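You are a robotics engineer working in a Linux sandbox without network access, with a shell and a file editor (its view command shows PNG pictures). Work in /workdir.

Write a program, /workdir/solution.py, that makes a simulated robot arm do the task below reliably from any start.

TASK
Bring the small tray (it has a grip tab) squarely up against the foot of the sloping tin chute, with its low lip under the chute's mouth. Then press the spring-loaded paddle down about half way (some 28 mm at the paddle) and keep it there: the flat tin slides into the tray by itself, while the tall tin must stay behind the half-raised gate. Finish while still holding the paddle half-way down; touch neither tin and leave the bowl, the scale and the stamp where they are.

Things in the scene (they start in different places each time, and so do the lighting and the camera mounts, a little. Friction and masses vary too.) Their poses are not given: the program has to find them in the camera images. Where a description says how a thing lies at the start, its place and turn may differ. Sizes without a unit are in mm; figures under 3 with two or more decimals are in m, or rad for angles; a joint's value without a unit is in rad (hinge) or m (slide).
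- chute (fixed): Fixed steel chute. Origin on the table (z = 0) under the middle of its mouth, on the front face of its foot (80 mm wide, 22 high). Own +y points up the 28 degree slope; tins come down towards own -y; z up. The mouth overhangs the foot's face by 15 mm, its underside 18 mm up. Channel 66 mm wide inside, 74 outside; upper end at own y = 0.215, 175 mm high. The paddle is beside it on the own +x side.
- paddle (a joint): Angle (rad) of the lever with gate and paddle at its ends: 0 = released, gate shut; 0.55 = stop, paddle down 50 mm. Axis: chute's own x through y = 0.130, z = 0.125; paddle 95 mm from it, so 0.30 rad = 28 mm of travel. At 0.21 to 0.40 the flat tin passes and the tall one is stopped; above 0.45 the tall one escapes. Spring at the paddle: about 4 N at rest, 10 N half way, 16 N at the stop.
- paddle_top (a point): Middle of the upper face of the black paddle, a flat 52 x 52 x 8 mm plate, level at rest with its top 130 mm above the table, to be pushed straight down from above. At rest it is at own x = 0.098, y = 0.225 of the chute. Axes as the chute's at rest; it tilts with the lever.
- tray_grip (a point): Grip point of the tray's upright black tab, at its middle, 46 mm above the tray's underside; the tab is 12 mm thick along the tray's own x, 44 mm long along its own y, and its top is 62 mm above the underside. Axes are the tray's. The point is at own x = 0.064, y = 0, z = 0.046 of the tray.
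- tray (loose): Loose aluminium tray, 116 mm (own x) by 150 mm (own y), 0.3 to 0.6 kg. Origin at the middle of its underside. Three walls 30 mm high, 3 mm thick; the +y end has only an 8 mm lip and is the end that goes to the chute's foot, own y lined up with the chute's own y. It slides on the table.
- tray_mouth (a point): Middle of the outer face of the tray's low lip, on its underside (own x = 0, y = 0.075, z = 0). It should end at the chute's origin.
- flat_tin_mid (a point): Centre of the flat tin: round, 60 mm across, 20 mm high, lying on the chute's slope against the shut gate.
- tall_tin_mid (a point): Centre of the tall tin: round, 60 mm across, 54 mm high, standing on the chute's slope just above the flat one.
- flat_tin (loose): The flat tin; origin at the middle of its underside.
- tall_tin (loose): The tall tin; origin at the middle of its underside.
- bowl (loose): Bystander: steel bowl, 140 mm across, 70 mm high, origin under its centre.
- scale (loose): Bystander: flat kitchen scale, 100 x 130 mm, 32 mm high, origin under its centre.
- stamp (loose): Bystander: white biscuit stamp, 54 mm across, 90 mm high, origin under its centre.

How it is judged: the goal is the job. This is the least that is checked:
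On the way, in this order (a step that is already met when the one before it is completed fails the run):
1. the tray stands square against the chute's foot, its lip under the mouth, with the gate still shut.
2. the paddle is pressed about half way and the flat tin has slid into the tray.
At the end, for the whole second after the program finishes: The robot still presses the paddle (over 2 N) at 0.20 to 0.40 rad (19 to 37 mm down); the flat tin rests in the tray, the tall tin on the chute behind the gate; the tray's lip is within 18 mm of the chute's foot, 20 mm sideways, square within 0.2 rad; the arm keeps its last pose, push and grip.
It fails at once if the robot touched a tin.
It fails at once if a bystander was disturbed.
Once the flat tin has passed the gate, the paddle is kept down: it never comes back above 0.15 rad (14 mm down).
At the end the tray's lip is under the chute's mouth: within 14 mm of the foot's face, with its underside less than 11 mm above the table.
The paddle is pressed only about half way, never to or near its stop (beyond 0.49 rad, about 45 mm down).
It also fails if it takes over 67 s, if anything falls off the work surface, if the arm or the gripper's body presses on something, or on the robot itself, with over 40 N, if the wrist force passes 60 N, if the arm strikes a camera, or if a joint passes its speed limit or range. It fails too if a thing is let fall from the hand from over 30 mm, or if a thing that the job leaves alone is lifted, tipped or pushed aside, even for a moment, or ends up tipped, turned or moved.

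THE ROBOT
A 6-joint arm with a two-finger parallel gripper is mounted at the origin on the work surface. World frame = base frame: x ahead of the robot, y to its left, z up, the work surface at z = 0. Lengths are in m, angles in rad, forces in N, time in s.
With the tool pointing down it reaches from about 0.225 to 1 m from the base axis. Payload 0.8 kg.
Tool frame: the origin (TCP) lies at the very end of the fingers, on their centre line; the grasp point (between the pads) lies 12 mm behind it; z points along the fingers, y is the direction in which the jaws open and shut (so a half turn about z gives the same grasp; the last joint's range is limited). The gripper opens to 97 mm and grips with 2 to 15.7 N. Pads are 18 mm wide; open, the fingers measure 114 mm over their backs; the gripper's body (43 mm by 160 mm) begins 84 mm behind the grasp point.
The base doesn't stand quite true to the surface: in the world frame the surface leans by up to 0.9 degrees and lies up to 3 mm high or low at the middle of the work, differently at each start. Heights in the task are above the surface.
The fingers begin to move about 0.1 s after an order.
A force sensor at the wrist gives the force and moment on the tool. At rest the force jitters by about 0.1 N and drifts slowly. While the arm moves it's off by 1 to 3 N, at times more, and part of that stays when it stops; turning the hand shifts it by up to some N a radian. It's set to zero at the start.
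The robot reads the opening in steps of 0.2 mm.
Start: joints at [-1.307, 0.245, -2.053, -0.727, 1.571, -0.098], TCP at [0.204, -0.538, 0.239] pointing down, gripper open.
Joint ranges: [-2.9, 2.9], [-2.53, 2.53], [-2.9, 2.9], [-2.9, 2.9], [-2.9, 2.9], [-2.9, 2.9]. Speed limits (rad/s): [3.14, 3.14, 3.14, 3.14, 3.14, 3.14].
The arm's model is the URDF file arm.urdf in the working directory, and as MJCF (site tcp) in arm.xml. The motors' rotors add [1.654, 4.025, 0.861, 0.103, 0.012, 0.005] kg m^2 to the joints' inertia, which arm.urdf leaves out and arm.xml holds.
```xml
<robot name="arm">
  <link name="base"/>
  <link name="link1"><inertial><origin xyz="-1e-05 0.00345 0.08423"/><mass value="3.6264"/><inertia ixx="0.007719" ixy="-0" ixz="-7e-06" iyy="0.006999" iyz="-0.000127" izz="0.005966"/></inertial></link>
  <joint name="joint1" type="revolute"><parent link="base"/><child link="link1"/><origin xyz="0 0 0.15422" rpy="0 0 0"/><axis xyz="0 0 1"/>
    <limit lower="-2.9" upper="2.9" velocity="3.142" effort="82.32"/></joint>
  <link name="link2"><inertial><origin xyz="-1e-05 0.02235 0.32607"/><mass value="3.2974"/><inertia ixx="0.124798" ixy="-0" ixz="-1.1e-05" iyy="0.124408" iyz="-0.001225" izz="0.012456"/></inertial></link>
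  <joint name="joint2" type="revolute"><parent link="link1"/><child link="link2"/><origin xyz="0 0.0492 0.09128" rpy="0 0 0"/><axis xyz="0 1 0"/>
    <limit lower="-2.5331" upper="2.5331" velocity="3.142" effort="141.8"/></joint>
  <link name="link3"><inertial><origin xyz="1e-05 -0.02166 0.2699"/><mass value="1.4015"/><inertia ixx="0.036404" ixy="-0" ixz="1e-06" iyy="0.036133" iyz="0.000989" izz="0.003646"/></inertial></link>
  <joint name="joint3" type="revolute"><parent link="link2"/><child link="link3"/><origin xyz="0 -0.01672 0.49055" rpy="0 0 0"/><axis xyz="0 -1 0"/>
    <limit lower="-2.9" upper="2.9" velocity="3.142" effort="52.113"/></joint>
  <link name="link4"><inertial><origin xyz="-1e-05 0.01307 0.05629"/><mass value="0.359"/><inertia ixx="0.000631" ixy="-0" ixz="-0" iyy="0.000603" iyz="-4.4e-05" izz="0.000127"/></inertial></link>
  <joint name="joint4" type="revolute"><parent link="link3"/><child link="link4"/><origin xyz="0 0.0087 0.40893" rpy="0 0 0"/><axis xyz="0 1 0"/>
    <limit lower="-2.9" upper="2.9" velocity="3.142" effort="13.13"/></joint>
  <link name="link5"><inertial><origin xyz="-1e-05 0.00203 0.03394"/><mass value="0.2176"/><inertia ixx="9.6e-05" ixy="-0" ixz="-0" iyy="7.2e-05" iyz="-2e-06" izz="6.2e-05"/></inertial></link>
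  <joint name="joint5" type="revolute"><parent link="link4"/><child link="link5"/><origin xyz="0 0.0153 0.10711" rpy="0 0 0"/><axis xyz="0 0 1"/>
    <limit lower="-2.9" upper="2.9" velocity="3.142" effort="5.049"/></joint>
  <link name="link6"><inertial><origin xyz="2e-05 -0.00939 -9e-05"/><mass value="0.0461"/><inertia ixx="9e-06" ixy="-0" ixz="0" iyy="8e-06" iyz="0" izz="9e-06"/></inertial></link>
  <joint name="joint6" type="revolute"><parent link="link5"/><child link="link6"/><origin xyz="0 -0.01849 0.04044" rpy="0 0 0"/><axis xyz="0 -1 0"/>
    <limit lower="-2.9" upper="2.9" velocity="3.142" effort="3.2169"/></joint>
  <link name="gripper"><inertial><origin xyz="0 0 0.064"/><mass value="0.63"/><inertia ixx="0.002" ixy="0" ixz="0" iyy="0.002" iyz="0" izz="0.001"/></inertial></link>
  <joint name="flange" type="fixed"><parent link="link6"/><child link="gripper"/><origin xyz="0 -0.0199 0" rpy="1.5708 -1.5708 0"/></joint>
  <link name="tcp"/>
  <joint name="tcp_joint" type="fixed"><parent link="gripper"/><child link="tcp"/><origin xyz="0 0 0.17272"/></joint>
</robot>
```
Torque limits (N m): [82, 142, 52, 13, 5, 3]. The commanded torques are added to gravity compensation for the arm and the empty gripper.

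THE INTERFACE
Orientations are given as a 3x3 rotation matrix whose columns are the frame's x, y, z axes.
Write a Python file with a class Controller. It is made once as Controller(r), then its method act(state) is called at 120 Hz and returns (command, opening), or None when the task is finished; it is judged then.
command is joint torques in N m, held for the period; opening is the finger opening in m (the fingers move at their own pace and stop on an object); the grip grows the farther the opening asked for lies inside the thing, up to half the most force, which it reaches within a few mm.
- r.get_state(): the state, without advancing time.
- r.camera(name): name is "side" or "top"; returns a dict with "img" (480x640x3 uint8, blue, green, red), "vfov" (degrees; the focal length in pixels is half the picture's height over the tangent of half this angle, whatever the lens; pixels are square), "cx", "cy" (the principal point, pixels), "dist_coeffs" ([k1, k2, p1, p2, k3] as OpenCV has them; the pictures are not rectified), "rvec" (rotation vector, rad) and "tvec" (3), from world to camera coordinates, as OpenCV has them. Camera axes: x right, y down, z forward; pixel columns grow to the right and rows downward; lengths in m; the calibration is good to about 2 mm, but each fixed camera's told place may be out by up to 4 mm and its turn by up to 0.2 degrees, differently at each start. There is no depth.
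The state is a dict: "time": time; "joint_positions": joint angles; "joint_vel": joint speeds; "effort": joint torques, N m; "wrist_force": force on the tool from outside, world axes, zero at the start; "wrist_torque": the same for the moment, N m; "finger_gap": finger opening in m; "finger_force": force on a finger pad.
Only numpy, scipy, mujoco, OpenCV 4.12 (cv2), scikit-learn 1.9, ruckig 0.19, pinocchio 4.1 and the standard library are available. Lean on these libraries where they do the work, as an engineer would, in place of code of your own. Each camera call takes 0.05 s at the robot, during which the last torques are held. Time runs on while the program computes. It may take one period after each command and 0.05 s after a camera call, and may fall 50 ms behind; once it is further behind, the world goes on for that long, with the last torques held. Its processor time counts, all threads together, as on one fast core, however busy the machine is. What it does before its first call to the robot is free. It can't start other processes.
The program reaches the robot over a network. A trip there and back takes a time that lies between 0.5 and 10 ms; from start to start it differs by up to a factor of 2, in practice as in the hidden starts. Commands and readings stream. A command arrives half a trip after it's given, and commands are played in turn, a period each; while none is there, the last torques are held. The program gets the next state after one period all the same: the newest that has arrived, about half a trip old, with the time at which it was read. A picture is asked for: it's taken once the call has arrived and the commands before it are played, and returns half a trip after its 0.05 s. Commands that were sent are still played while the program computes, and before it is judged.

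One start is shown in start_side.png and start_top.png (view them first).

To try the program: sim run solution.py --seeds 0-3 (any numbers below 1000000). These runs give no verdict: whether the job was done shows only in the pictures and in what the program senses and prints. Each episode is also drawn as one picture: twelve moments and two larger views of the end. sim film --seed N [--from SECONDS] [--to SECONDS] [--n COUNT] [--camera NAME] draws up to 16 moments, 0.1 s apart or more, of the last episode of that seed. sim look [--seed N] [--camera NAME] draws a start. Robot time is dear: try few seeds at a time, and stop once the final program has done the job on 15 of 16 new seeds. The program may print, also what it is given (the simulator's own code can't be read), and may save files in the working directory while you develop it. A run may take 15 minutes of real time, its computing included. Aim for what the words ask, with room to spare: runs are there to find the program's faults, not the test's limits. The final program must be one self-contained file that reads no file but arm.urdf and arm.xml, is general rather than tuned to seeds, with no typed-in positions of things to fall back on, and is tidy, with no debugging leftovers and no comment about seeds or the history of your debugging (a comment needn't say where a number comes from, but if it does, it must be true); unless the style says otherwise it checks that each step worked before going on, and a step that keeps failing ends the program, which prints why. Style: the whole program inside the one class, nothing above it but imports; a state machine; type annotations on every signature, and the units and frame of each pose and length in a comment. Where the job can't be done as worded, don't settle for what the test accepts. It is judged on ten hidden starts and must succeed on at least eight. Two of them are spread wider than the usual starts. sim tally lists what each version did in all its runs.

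View /workdir/start_side.png

View /workdir/start_top.png

```bash
cd /workdir; ls -la; cat arm.xml; sim --help; nproc; python -V
```

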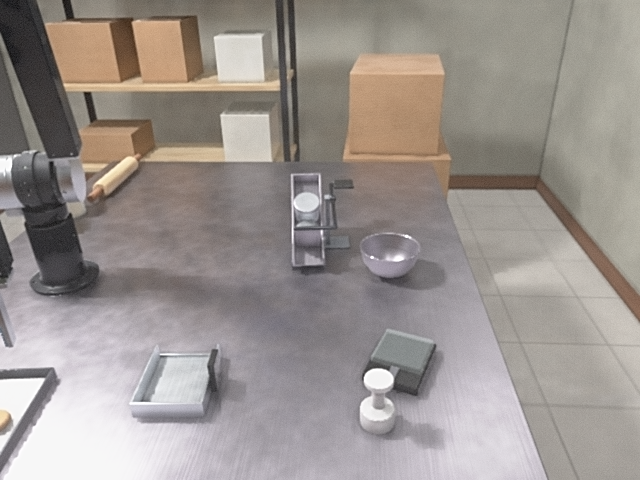

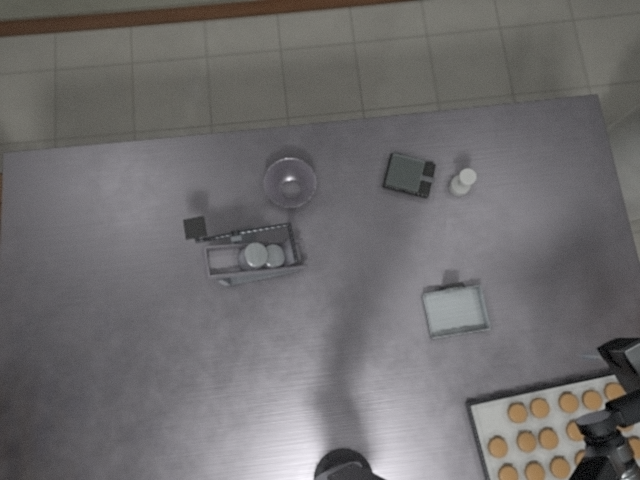

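```text
total 796
drwxr-xr-x  3 agent agent   4096 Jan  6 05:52 .
drwxr-xr-x 23 root  root    4096 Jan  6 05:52 ..
-rw-r--r--  1 agent agent   3025 Jan  1  1970 arm.urdf
-rw-r--r--  1 agent agent   2066 Jan  1  1970 arm.xml
drwxr-xr-x  2 agent agent   4096 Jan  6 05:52 pics
-rw-r--r--  1 agent agent 421126 Jan  1  1970 start_side.png
-rw-r--r--  1 agent agent 371009 Jan  1  1970 start_top.png
<mujoco model="arm">
  <compiler angle="radian" eulerseq="XYZ"/>
  <worldbody>
    <body name="link1" pos="0 0 0.15422" euler="0 0 0">
      <joint name="joint1" axis="0 0 1" range="-2.9 2.9" armature="1.65"/>
      <inertial pos="-1e-05 0.00345 0.08423" mass="3.6264" fullinertia="0.007719 0.006999 0.005966 -0 -7e-06 -0.000127"/>
      <body name="link2" pos="0 0.0492 0.09128" euler="0 0 0">
        <joint name="joint2" axis="0 1 0" range="-2.5331 2.5331" armature="4.02"/>
        <inertial pos="-1e-05 0.02235 0.32607" mass="3.2974" fullinertia="0.124798 0.124408 0.012456 -0 -1.1e-05 -0.001225"/>
        <body name="link3" pos="0 -0.01672 0.49055" euler="0 0 0">
          <joint name="joint3" axis="0 -1 0" range="-2.9 2.9" armature="0.861"/>
          <inertial pos="1e-05 -0.02166 0.2699" mass="1.4015" fullinertia="0.036404 0.036133 0.003646 -0 1e-06 0.000989"/>
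          <body name="link4" pos="0 0.0087 0.40893" euler="0 0 0">
            <joint name="joint4" axis="0 1 0" range="-2.9 2.9" armature="0.103"/>
            <inertial pos="-1e-05 0.01307 0.05629" mass="0.359" fullinertia="0.000631 0.000603 0.000127 -0 -0 -4.4e-05"/>
            <body name="link5" pos="0 0.0153 0.10711" euler="0 0 0">
              <joint name="joint5" axis="0 0 1" range="-2.9 2.9" armature="0.012"/>
              <inertial pos="-1e-05 0.00203 0.03394" mass="0.2176" fullinertia="9.6e-05 7.2e-05 6.2e-05 -0 -0 -2e-06"/>
              <body name="link6" pos="0 -0.01849 0.04044" euler="0 0 0">
                <joint name="joint6" axis="0 -1 0" range="-2.9 2.9" armature="0.00462"/>
                <inertial pos="2e-05 -0.00939 -9e-05" mass="0.0461" fullinertia="9e-06 8e-06 9e-06 -0 0 0"/>
                <body name="gripper" pos="0 -0.0199 0" euler="1.5708 -1.5708 0">
                  <inertial pos="0 0 0.064" mass="0.63" diaginertia="0.002 0.002 0.001"/>
                  <site name="tcp" pos="0 0 0.17272"/>
                </body>
              </body>
            </body>
          </body>
        </body>
      </body>
    </body>
  </worldbody>
</mujoco>usage: sim [-h] {run,look,film,tally} ...

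positional arguments:
  {run,look,film,tally}

options:
  -h, --help            show this help message and exit
4
Python 3.13.15
```

```bash
cd /workdir; for c in run look film tally; do sim $c --help; done; ls pics; sim look --seed 1; sim look --seed 1 --camera top; ls pics; sim tally
```

```text
usage: sim run [-h] [--seeds SEEDS] [--film] program

positional arguments:
  program

options:
  -h, --help     show this help message and exit
  --seeds SEEDS
  --film
usage: sim look [-h] [--seed SEED] [--camera CAMERA]

options:
  -h, --help       show this help message and exit
  --seed SEED
  --camera CAMERA
usage: sim film [-h] [--seed SEED] [--from START] [--to STOP] [--n N]
                [--camera CAMERA]

options:
  -h, --help       show this help message and exit
  --seed SEED
  --from START
  --to STOP
  --n N
  --camera CAMERA
usage: sim tally [-h] [program]

positional arguments:
  program

options:
  -h, --help  show this help message and exit
picture: /workdir/pics/look_1.png
picture: /workdir/pics/look_2.png
look_1.png
look_2.png
no runs yet
```

View /workdir/pics/look_1.png

View /workdir/pics/look_2.png

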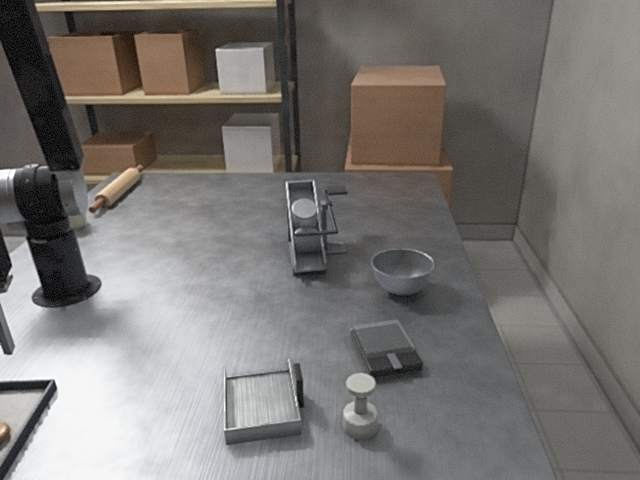

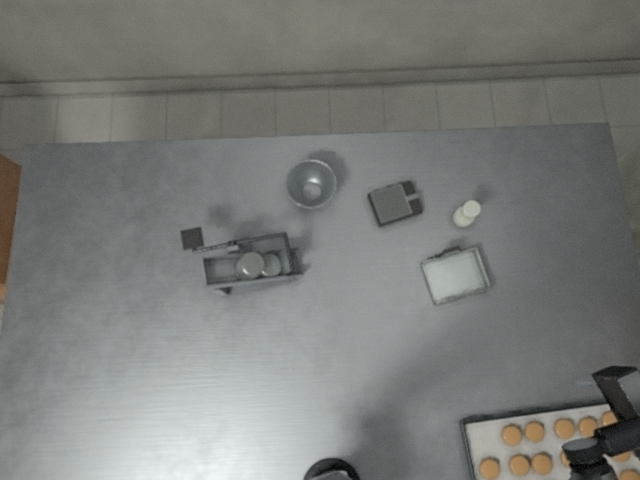

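```bash
cd /workdir; mkdir -p data dev; for s in $(seq 2 17); do p=$(sim look --seed $s --camera top | awk '{print $2}'); cp $p data/look_top_$s.png; done
python -c "
import cv2,numpy as np
im=[cv2.imread(f'data/look_top_{s}.png')[90:420,110:590] for s in range(2,18)]
cv2.imwrite('dev/m.png',np.vstack([np.hstack(im[i*4:i*4+4]) for i in range(4)]))"
cat > dev/grab.py <<'E'
import numpy as np, pickle, time, os
class Controller:
    def __init__(s,r):
        s.r=r; d={'side':[],'top':[]}
        s.d=d; s.n=0
    def act(s,st):
        if s.n<8:
            c=['side','top'][s.n%2]
            s.d[c].append(s.r.camera(c)); s.n+=1
            return -np.array([20,30,15,3,.5,.2])*np.array(st['joint_vel']),0.097
        k=len([f for f in os.listdir('/workdir/data') if f.startswith('cap')])
        pickle.dump(s.d,open(f'/workdir/data/cap{k}.pkl','wb'))
        print(k,st)
        for c in s.d: print({a:b for a,b in s.d[c][0].items() if a!='img'})
        return None
E
sim run dev/grab.py --seeds 0-1; ls data
```

View /workdir/dev/m.png

```text
seed 0: ran (1.86 s)
  peaks (forces smoothed over 0.04 s; joint_speed as a share of its limit): {'wrist_N': 0.03, 'joint_speed': 0.0}
  printed:
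    1 {'time': 0.55, 'joint_positions': array([-1.3073921 ,  0.24580518, -2.05317569, -0.72620704,  1.57080395,
           -0.09840133]), 'joint_vel': array([-1.88373532e-04, -7.24122869e-05,  2.23657556e-04,  5.01845556e-04,
           -5.61781368e-04, -8.93716569e-04]), 'effort': array([-1.50236328e-01, -1.35034646e+01,  8.06680025e+00, -1.50560760e+00,
           -2.58013335e-03,  3.77504106e-02]), 'wrist_force': array([-0.08364917, -0.19038139, -0.05255379]), 'wrist_torque': array([-0.00812296,  0.00149512, -0.00162726]), 'finger_force': 0.0, 'finger_gap': 0.096638}
    {'vfov': 48.942634161899115, 'cx': 319.6817438596647, 'cy': 251.30197911164183, 'dist_coeffs': array([0.00932255, 0.        , 0.        , 0.        , 0.        ]), 'rvec': array([ 2.02065087,  0.08603662, -0.03922556]), 'tvec': array([-0.59251053,  0.06510149,  1.22982888])}
    {'vfov': 55.08012702373966, 'cx': 322.245244526274, 'cy': 243.87410015618767, 'dist_coeffs': array([0.02985236, 0.        , 0.        , 0.        , 0.        ]), 'rvec': array([ 2.07127071, -2.12103505,  0.23357703]), 'tvec': array([0.00582739, 0.59798077, 1.10813227])}
seed 1: ran (1.79 s)
  peaks (forces smoothed over 0.04 s; joint_speed as a share of its limit): {'wrist_N': 0.03, 'joint_speed': 0.0}
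  printed:
    0 {'time': 0.4917, 'joint_positions': array([-1.30744568,  0.24579305, -2.05325022, -0.72620762,  1.57078133,
           -0.09839049]), 'joint_vel': array([-0.0008297 , -0.00054647, -0.00072424,  0.00020797,  0.00035604,
            0.00037498]), 'effort': array([  0.18774447, -13.70765792,   8.07082701,  -1.43336344,
            -0.11344912,  -0.03207305]), 'wrist_force': array([-0.00625138, -0.16023049, -0.15181833]), 'wrist_torque': array([-0.00045238,  0.01555428, -0.00449819]), 'finger_force': 0.0, 'finger_gap': 0.096638}
    {'vfov': 48.942634161899115, 'cx': 319.6817438596647, 'cy': 251.30197911164183, 'dist_coeffs': array([0.00932255, 0.        , 0.        , 0.        , 0.        ]), 'rvec': array([ 2.04435334,  0.04198997, -0.07759181]), 'tvec': array([-0.58721371,  0.09379736,  1.22753009])}
    {'vfov': 55.08012702373966, 'cx': 322.245244526274, 'cy': 243.87410015618767, 'dist_coeffs': array([0.02985236, 0.        , 0.        , 0.        , 0.        ]), 'rvec': array([ 2.05927568, -2.14189412,  0.23430311]), 'tvec': array([0.02845499, 0.59729414, 1.1334061 ])}
seed 0 drawn, picture: /workdir/pics/film_2_0.png
seed 1 drawn, picture: /workdir/pics/film_2_1.png
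2 run
cap0.pkl
cap1.pkl
look_top_10.png
look_top_11.png
look_top_12.png
look_top_13.png
look_top_14.png
look_top_15.png
look_top_16.png
look_top_17.png
look_top_2.png
look_top_3.png
look_top_4.png
look_top_5.png
look_top_6.png
look_top_7.png
look_top_8.png
look_top_9.png
```

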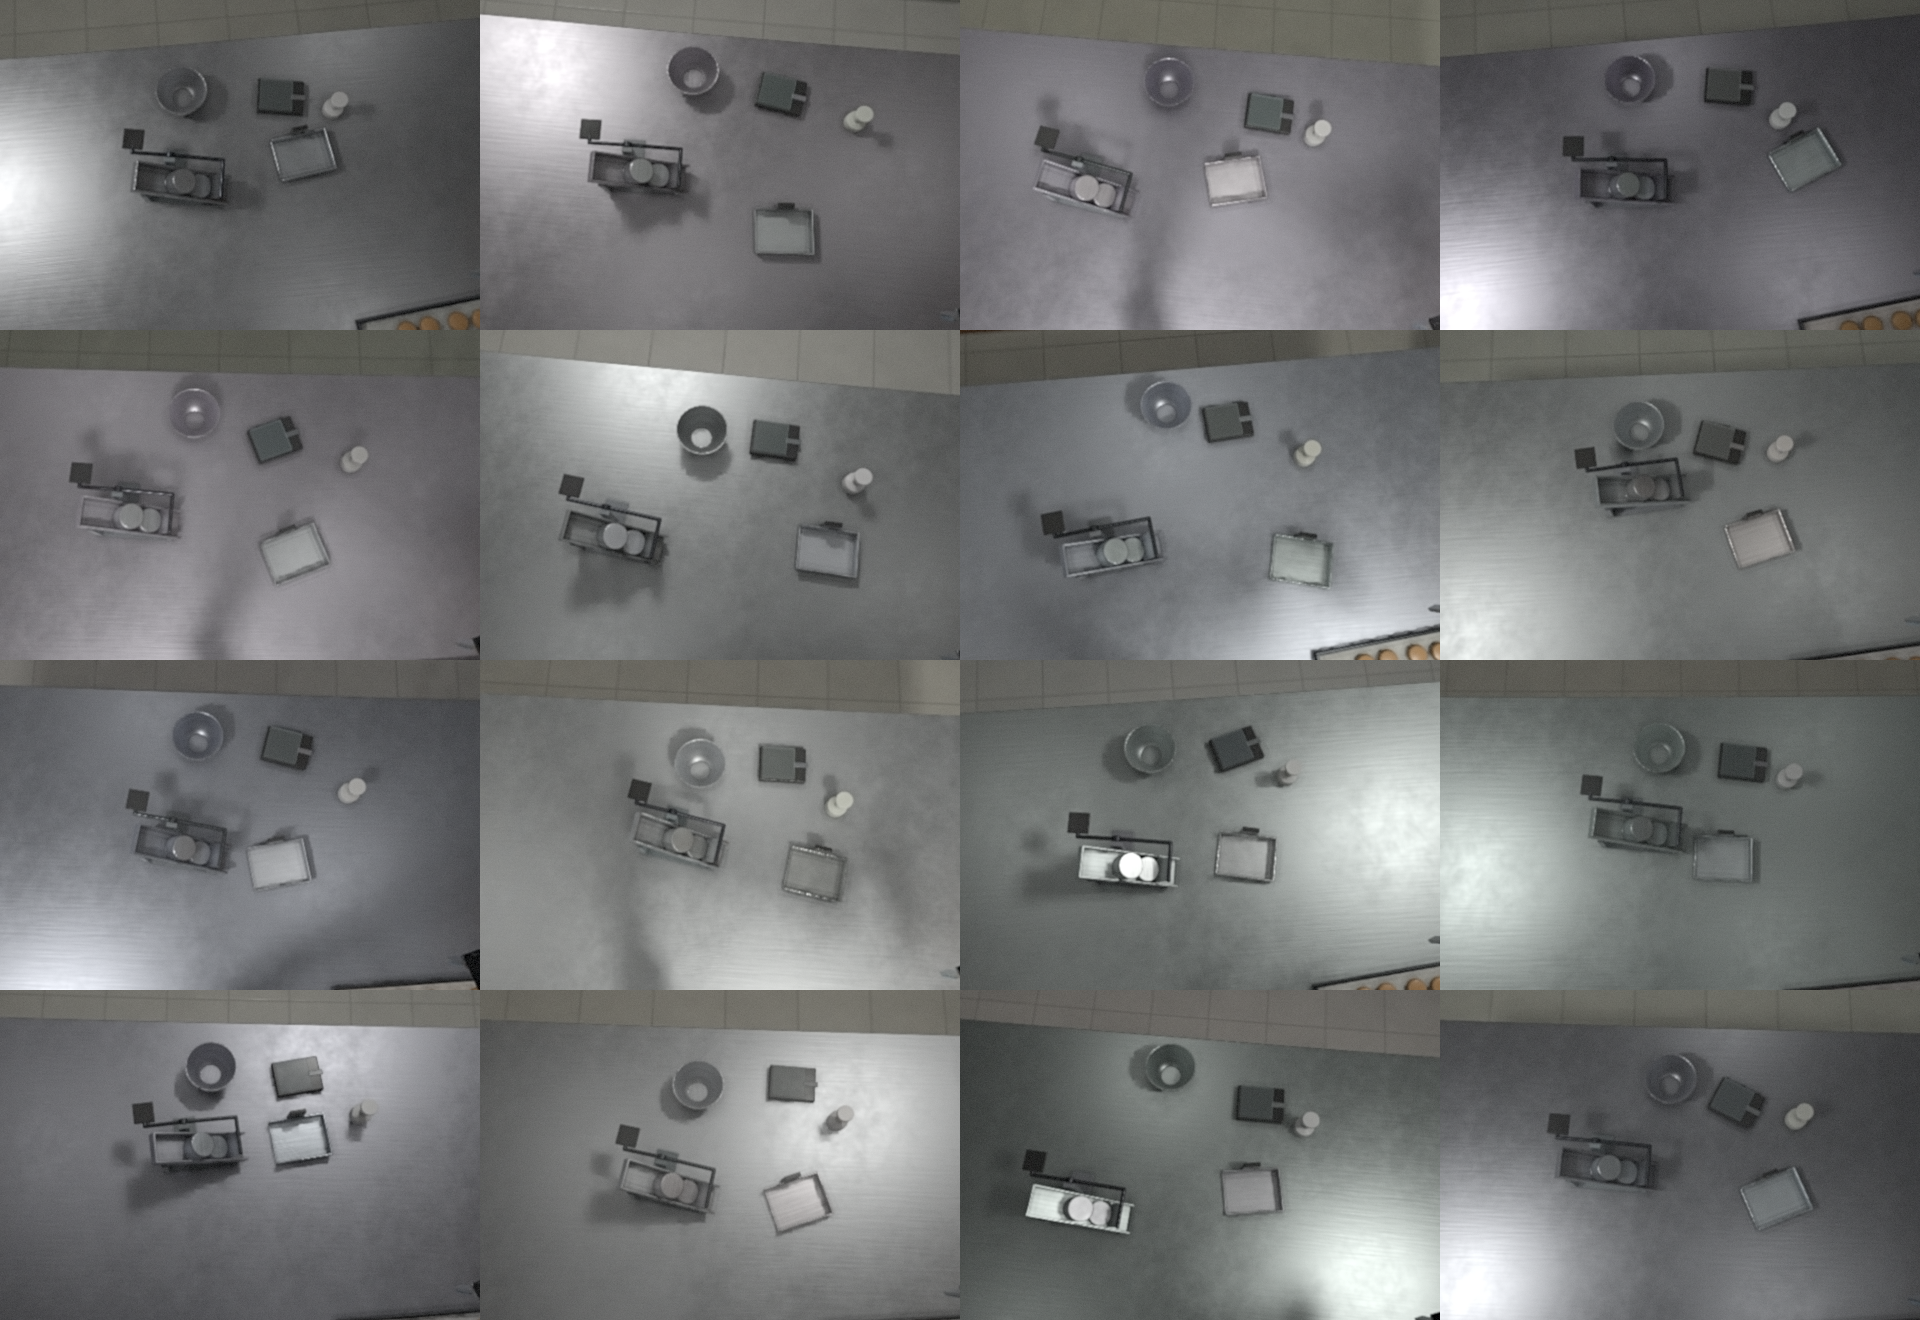

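```bash
cd /workdir; mv data/cap1.pkl data/s0.pkl; mv data/cap0.pkl data/s1.pkl
for s in 2 3 5 7 8 11 12 13 14 16; do sim run dev/grab.py --seeds $s >/dev/null; mv data/cap0.pkl data/s$s.pkl; done
cat > dev/common.py <<'E'
import pickle,cv2,numpy as np
def load(s):
    d=pickle.load(open(f'/workdir/data/s{s}.pkl','rb')); o={}
    for c in d:
        o[c]=dict(d[c][0]); o[c]['img']=np.mean([x['img'] for x in d[c]],0).astype(np.float32)
    return o
def K(c):
    f=240/np.tan(np.radians(c['vfov'])/2); return np.array([[f,0,c['cx']],[0,f,c['cy']],[0,0,1]])
def proj(c,P): return cv2.projectPoints(np.asarray(P,float).reshape(-1,3),c['rvec'],c['tvec'],K(c),c['dist_coeffs'])[0].reshape(-1,2)
def ray(c,uv):
    R=cv2.Rodrigues(c['rvec'])[0]; n=cv2.undistortPoints(np.array([[uv]],float),K(c),c['dist_coeffs'])[0,0]
    return -R.T@c['tvec'],R.T@np.r_[n,1]
def back(c,uv,z):
    o,d=ray(c,uv); return o+d*(z-o[2])/d[2]
E
cd dev; python -c "
from common import *
o=load(0)
for c in o: print(c,ray(o[c],(320,240)))
def crop(im,x,y,w,h,k): return cv2.resize(np.clip(255*(im[y:y+h,x:x+w]/200)**.8,0,255),None,fx=k,fy=k,interpolation=cv2.INTER_CUBIC)
a=crop(o['side']['img'],260,160,120,120,7);b=crop(o['top']['img'],175,195,140,120,7)
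c=crop(o['side']['img'],115,320,120,110,7);d=crop(o['top']['img'],390,255,140,110,7)
cv2.imwrite('m.png',np.vstack([np.hstack([a,b]),np.hstack([c,d])]))
"
```

View /workdir/dev/m.png

View /workdir/pics/film_2_0.png

```text
side (array([ 0.66909225, -1.02884835,  0.6013091 ]), array([-0.06642366,  0.90673218, -0.41699443]))
top (array([ 0.32985348, -0.01432761,  1.21513929]), array([ 0.2360622 ,  0.00973431, -0.97173789]))
[ WARN:0@0.151] global loadsave.cpp:1063 imwrite_ Unsupported depth image for selected encoder is fallbacked to CV_8U.
```

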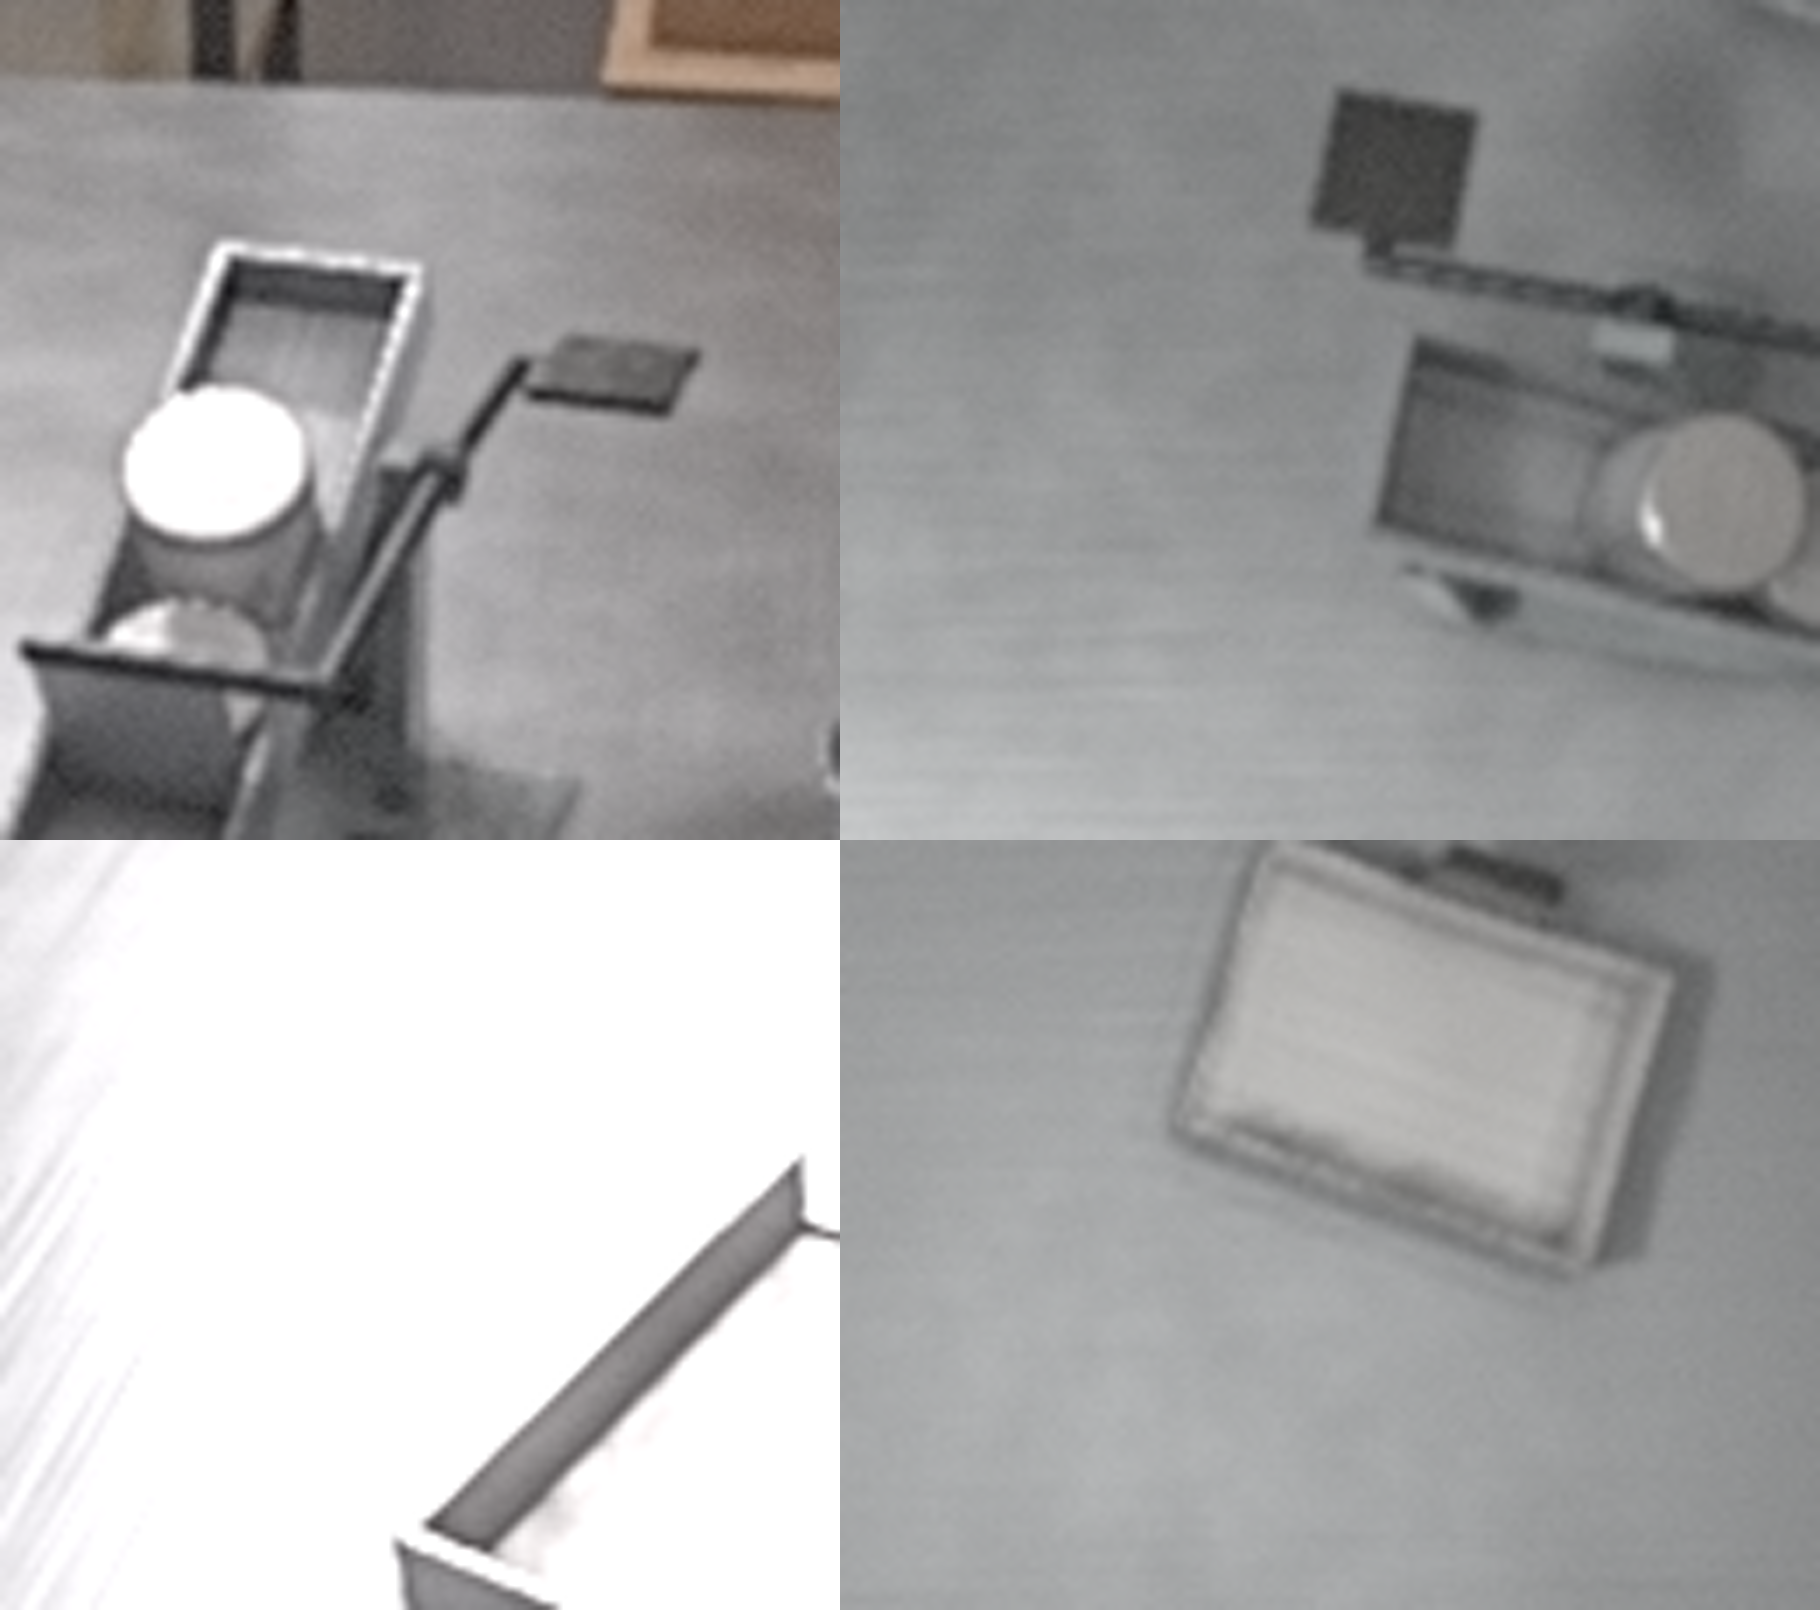

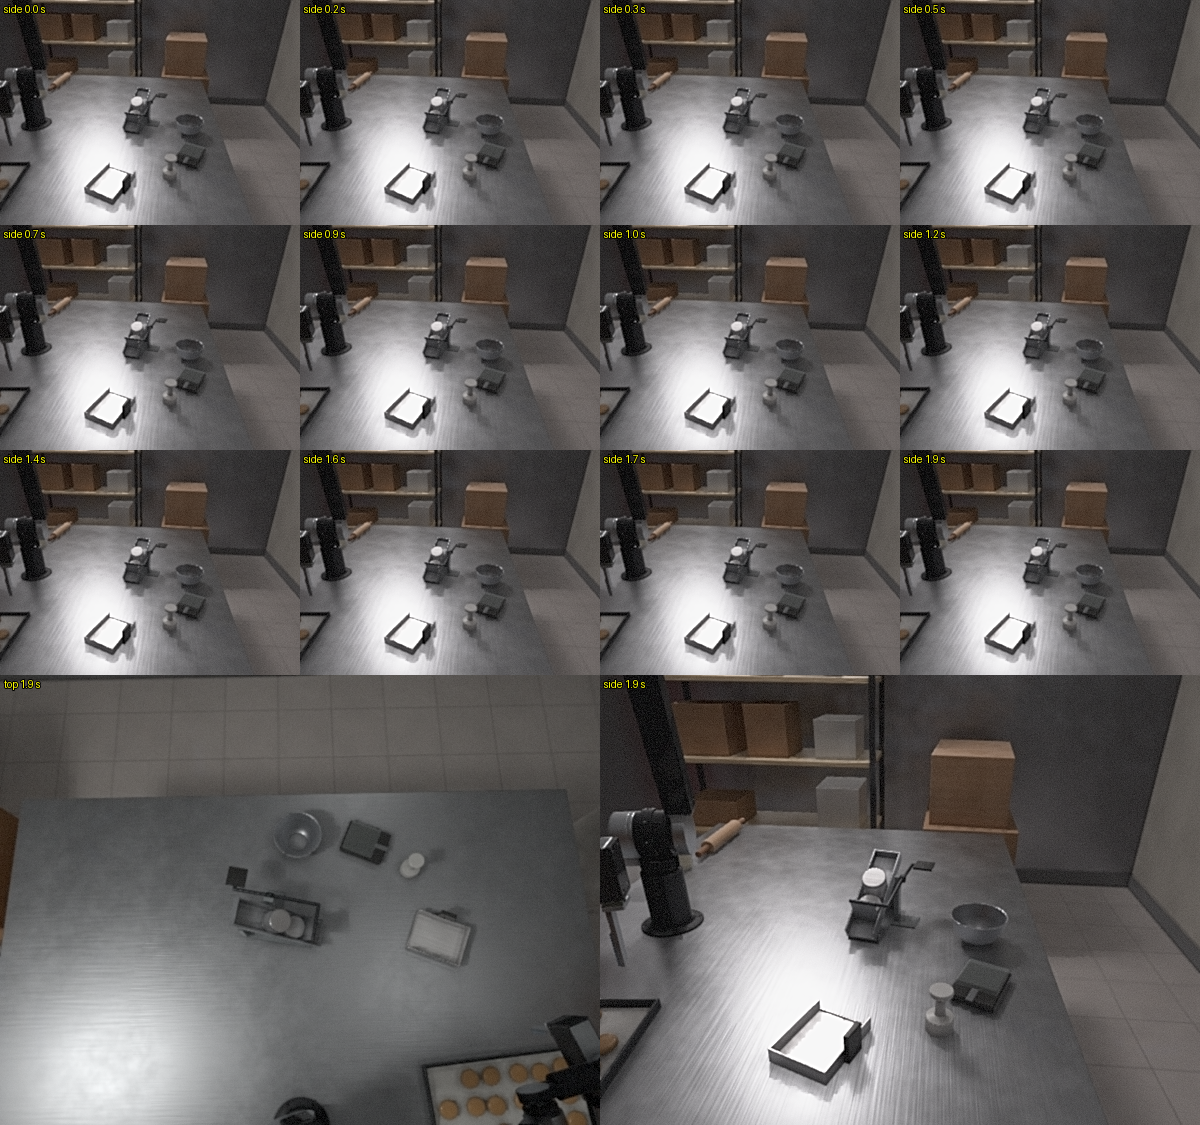

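```bash
cd /workdir/dev; python -c "
from common import *
S=[0,1,2,3,5,7,8,11,12,13,14,16]
im=[load(s)['side']['img'][150:470,100:500] for s in S]
cv2.imwrite('m.png',cv2.resize(np.vstack([np.hstack(im[i*4:i*4+4]) for i in range(3)]),None,fx=1.25,fy=1.25,interpolation=cv2.INTER_CUBIC).clip(0,255).astype('uint8'))
"
```

View /workdir/dev/m.png

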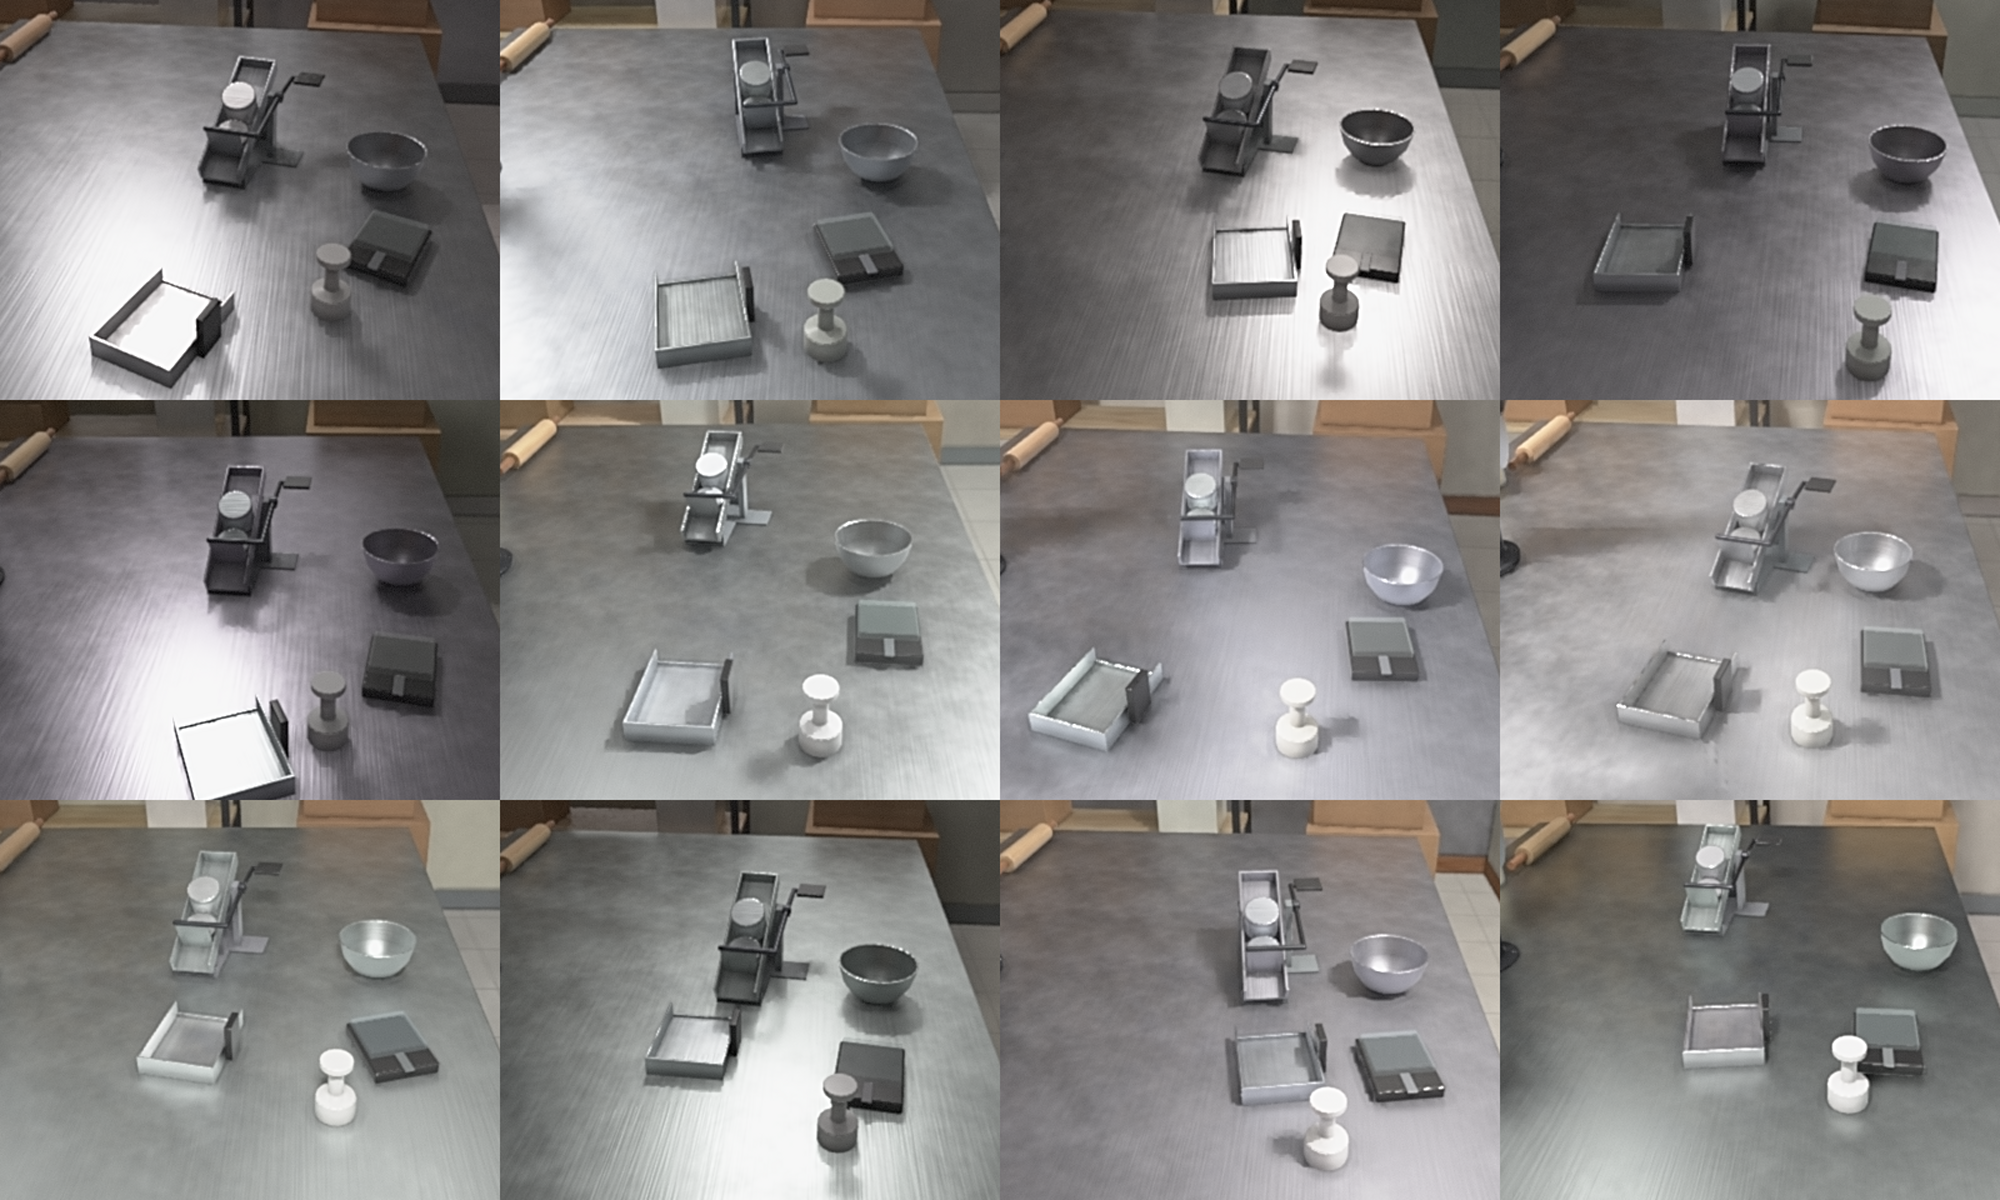

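```bash
cd /workdir/dev; python -c "
from common import *
rows=[]
for s,a,b in [(7,(230,165),(170,145)),(13,(260,200),(235,195))]:
  o=load(s)
  def crop(im,x,y,w,h,k):
    c=im[y:y+h,x:x+w]; c=(c-c.min())/(np.percentile(c,99.5)-c.min()); return cv2.resize(255*np.clip(c,0,1)**.7,None,fx=k,fy=k,interpolation=cv2.INTER_CUBIC)
  rows.append(np.hstack([crop(o['side']['img'],*a,110,120,8),crop(o['top']['img'],*b,130,120,8)]))
cv2.imwrite('m.png',np.vstack(rows).clip(0,255).astype('uint8'))
"
```

View /workdir/dev/m.png

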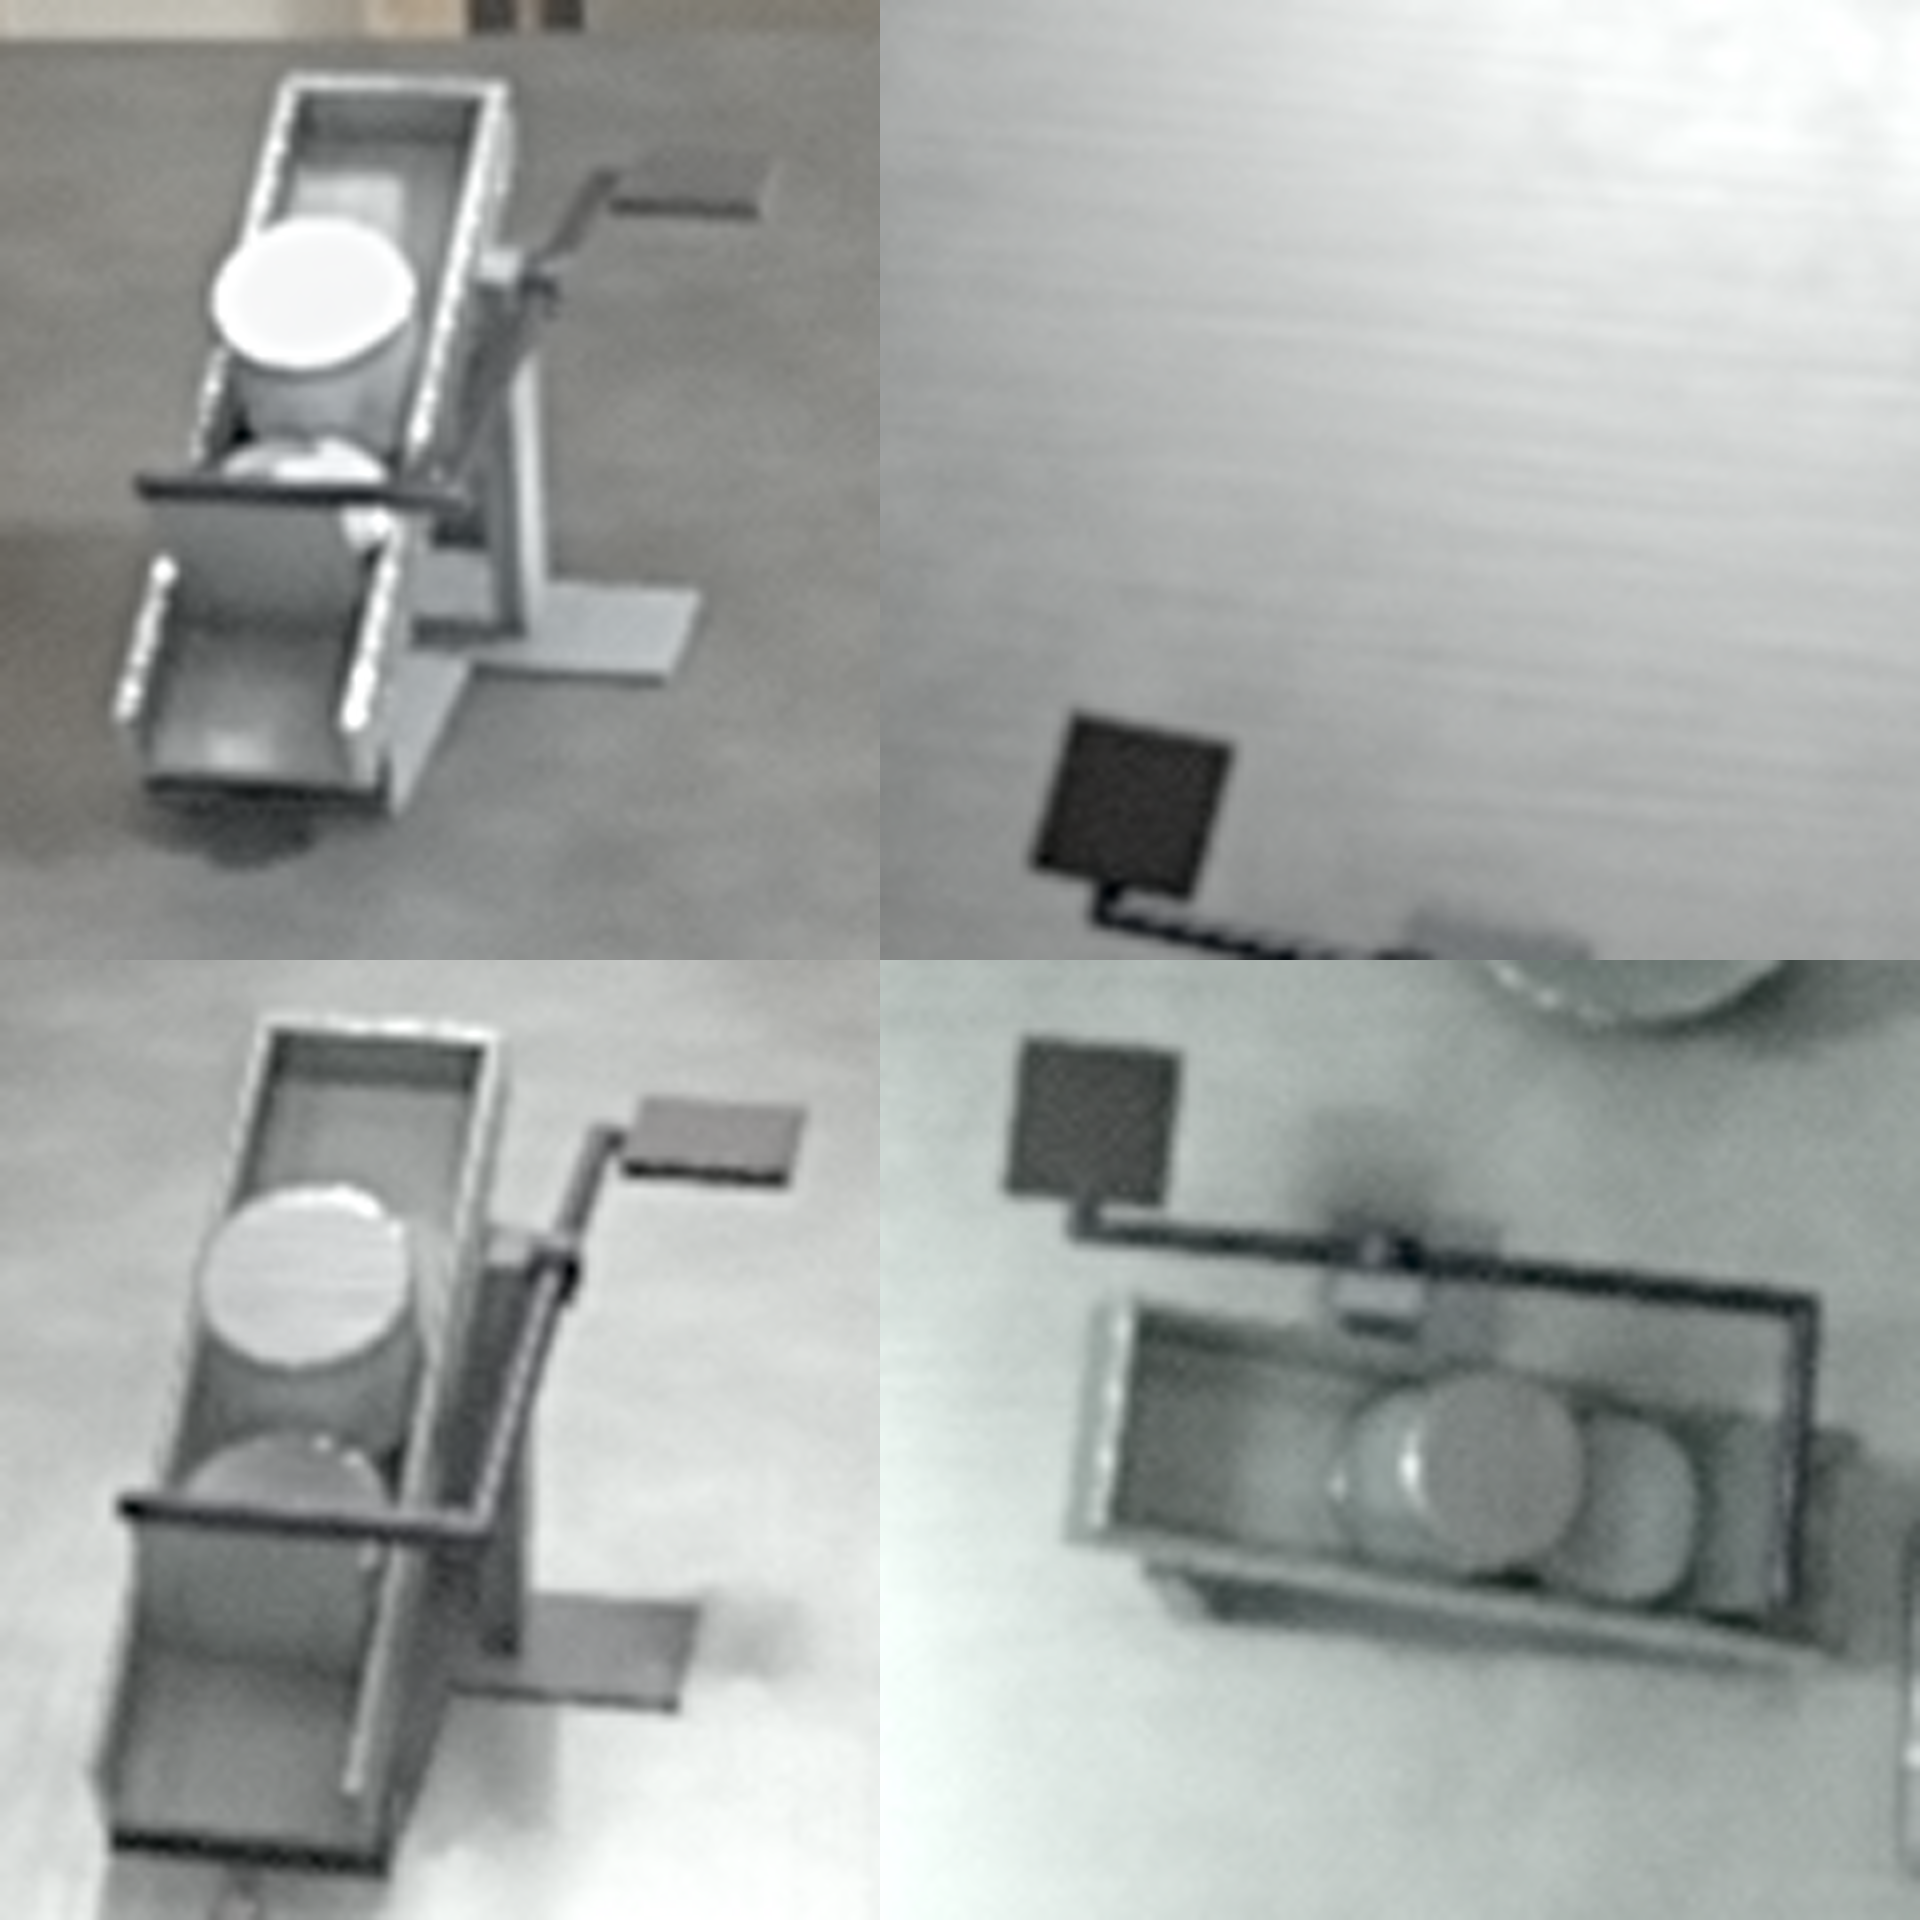

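```bash
cd /workdir/dev; python -c "
from common import *
o=load(13)
S=lambda x,y:(260+(x+.5)/8-.5,200+(y-960+.5)/8-.5)
T=lambda x,y:(235+(x-880+.5)/8-.5,195+(y-960+.5)/8-.5)
def tri(a,b):
  o1,d1=ray(o['side'],S(*a));o2,d2=ray(o['top'],T(*b))
  t=np.linalg.lstsq(np.c_[d1,-d2],o2-o1,rcond=None)[0]; return (o2+t[1]*d2),np.linalg.norm(o1+t[0]*d1-o2-t[1]*d2)
P=dict(p1=((640,1098),(1003,1192)),p2=((806,1108),(1022,1038)),p3=((786,1172),(1182,1052)),p4=((620,1162),(1164,1206)),
 l0=((603,1132),(1082,1228)),l1=((483,1525),(1805,1305)),l2=((120,1503),(1775,1612)),hub=((553,1265),(1385,1255)),
 c1=((262,1015),(1092,1545)),c2=((500,1030),(1115,1298)),tin=((305,1275),(1490,1468)),m1=((108,1830),(1825,1655)),m2=((388,1855),(1858,1435)))
Q={k:tri(*v) for k,v in P.items()}
c=np.mean([Q[k][0] for k in ['p1','p2','p3','p4']],0); y=Q['l0'][0]-Q['l1'][0]; y[2]=0;y/=np.linalg.norm(y);R=np.c_[[y[1],-y[0],0],y,[0,0,1]]
print(c,y)
for k in Q: print(k,np.round(R.T@(Q[k][0]-c)+[.098,.225,.13],4),round(Q[k][1],4))
"
```

```text
[0.65264872 0.15563129 0.13194621] [0.09648985 0.99533397 0.        ]
p1 [0.073  0.25   0.1301] 0.0049
p2 [0.1229 0.2504 0.1295] 0.0036
p3 [0.1229 0.1999 0.1303] 0.0047
p4 [0.0733 0.1998 0.1301] 0.0046
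l0 [0.0642 0.2244 0.1287] 0.0041
l1 [ 0.0642 -0.0012  0.1136] 0.0035
l2 [-3.250e-02 -1.000e-04  1.112e-01] 0.003
hub [0.0647 0.1301 0.1279] 0.0057
c1 [-0.039   0.2034  0.1676] 0.0007
c2 [0.0354 0.2056 0.1673] 0.0037
tin [-0.0003  0.0906  0.1377] 0.0039
m1 [-0.0338 -0.0209  0.0236] 0.0037
m2 [ 0.0406 -0.0257  0.0259] 0.0014
```

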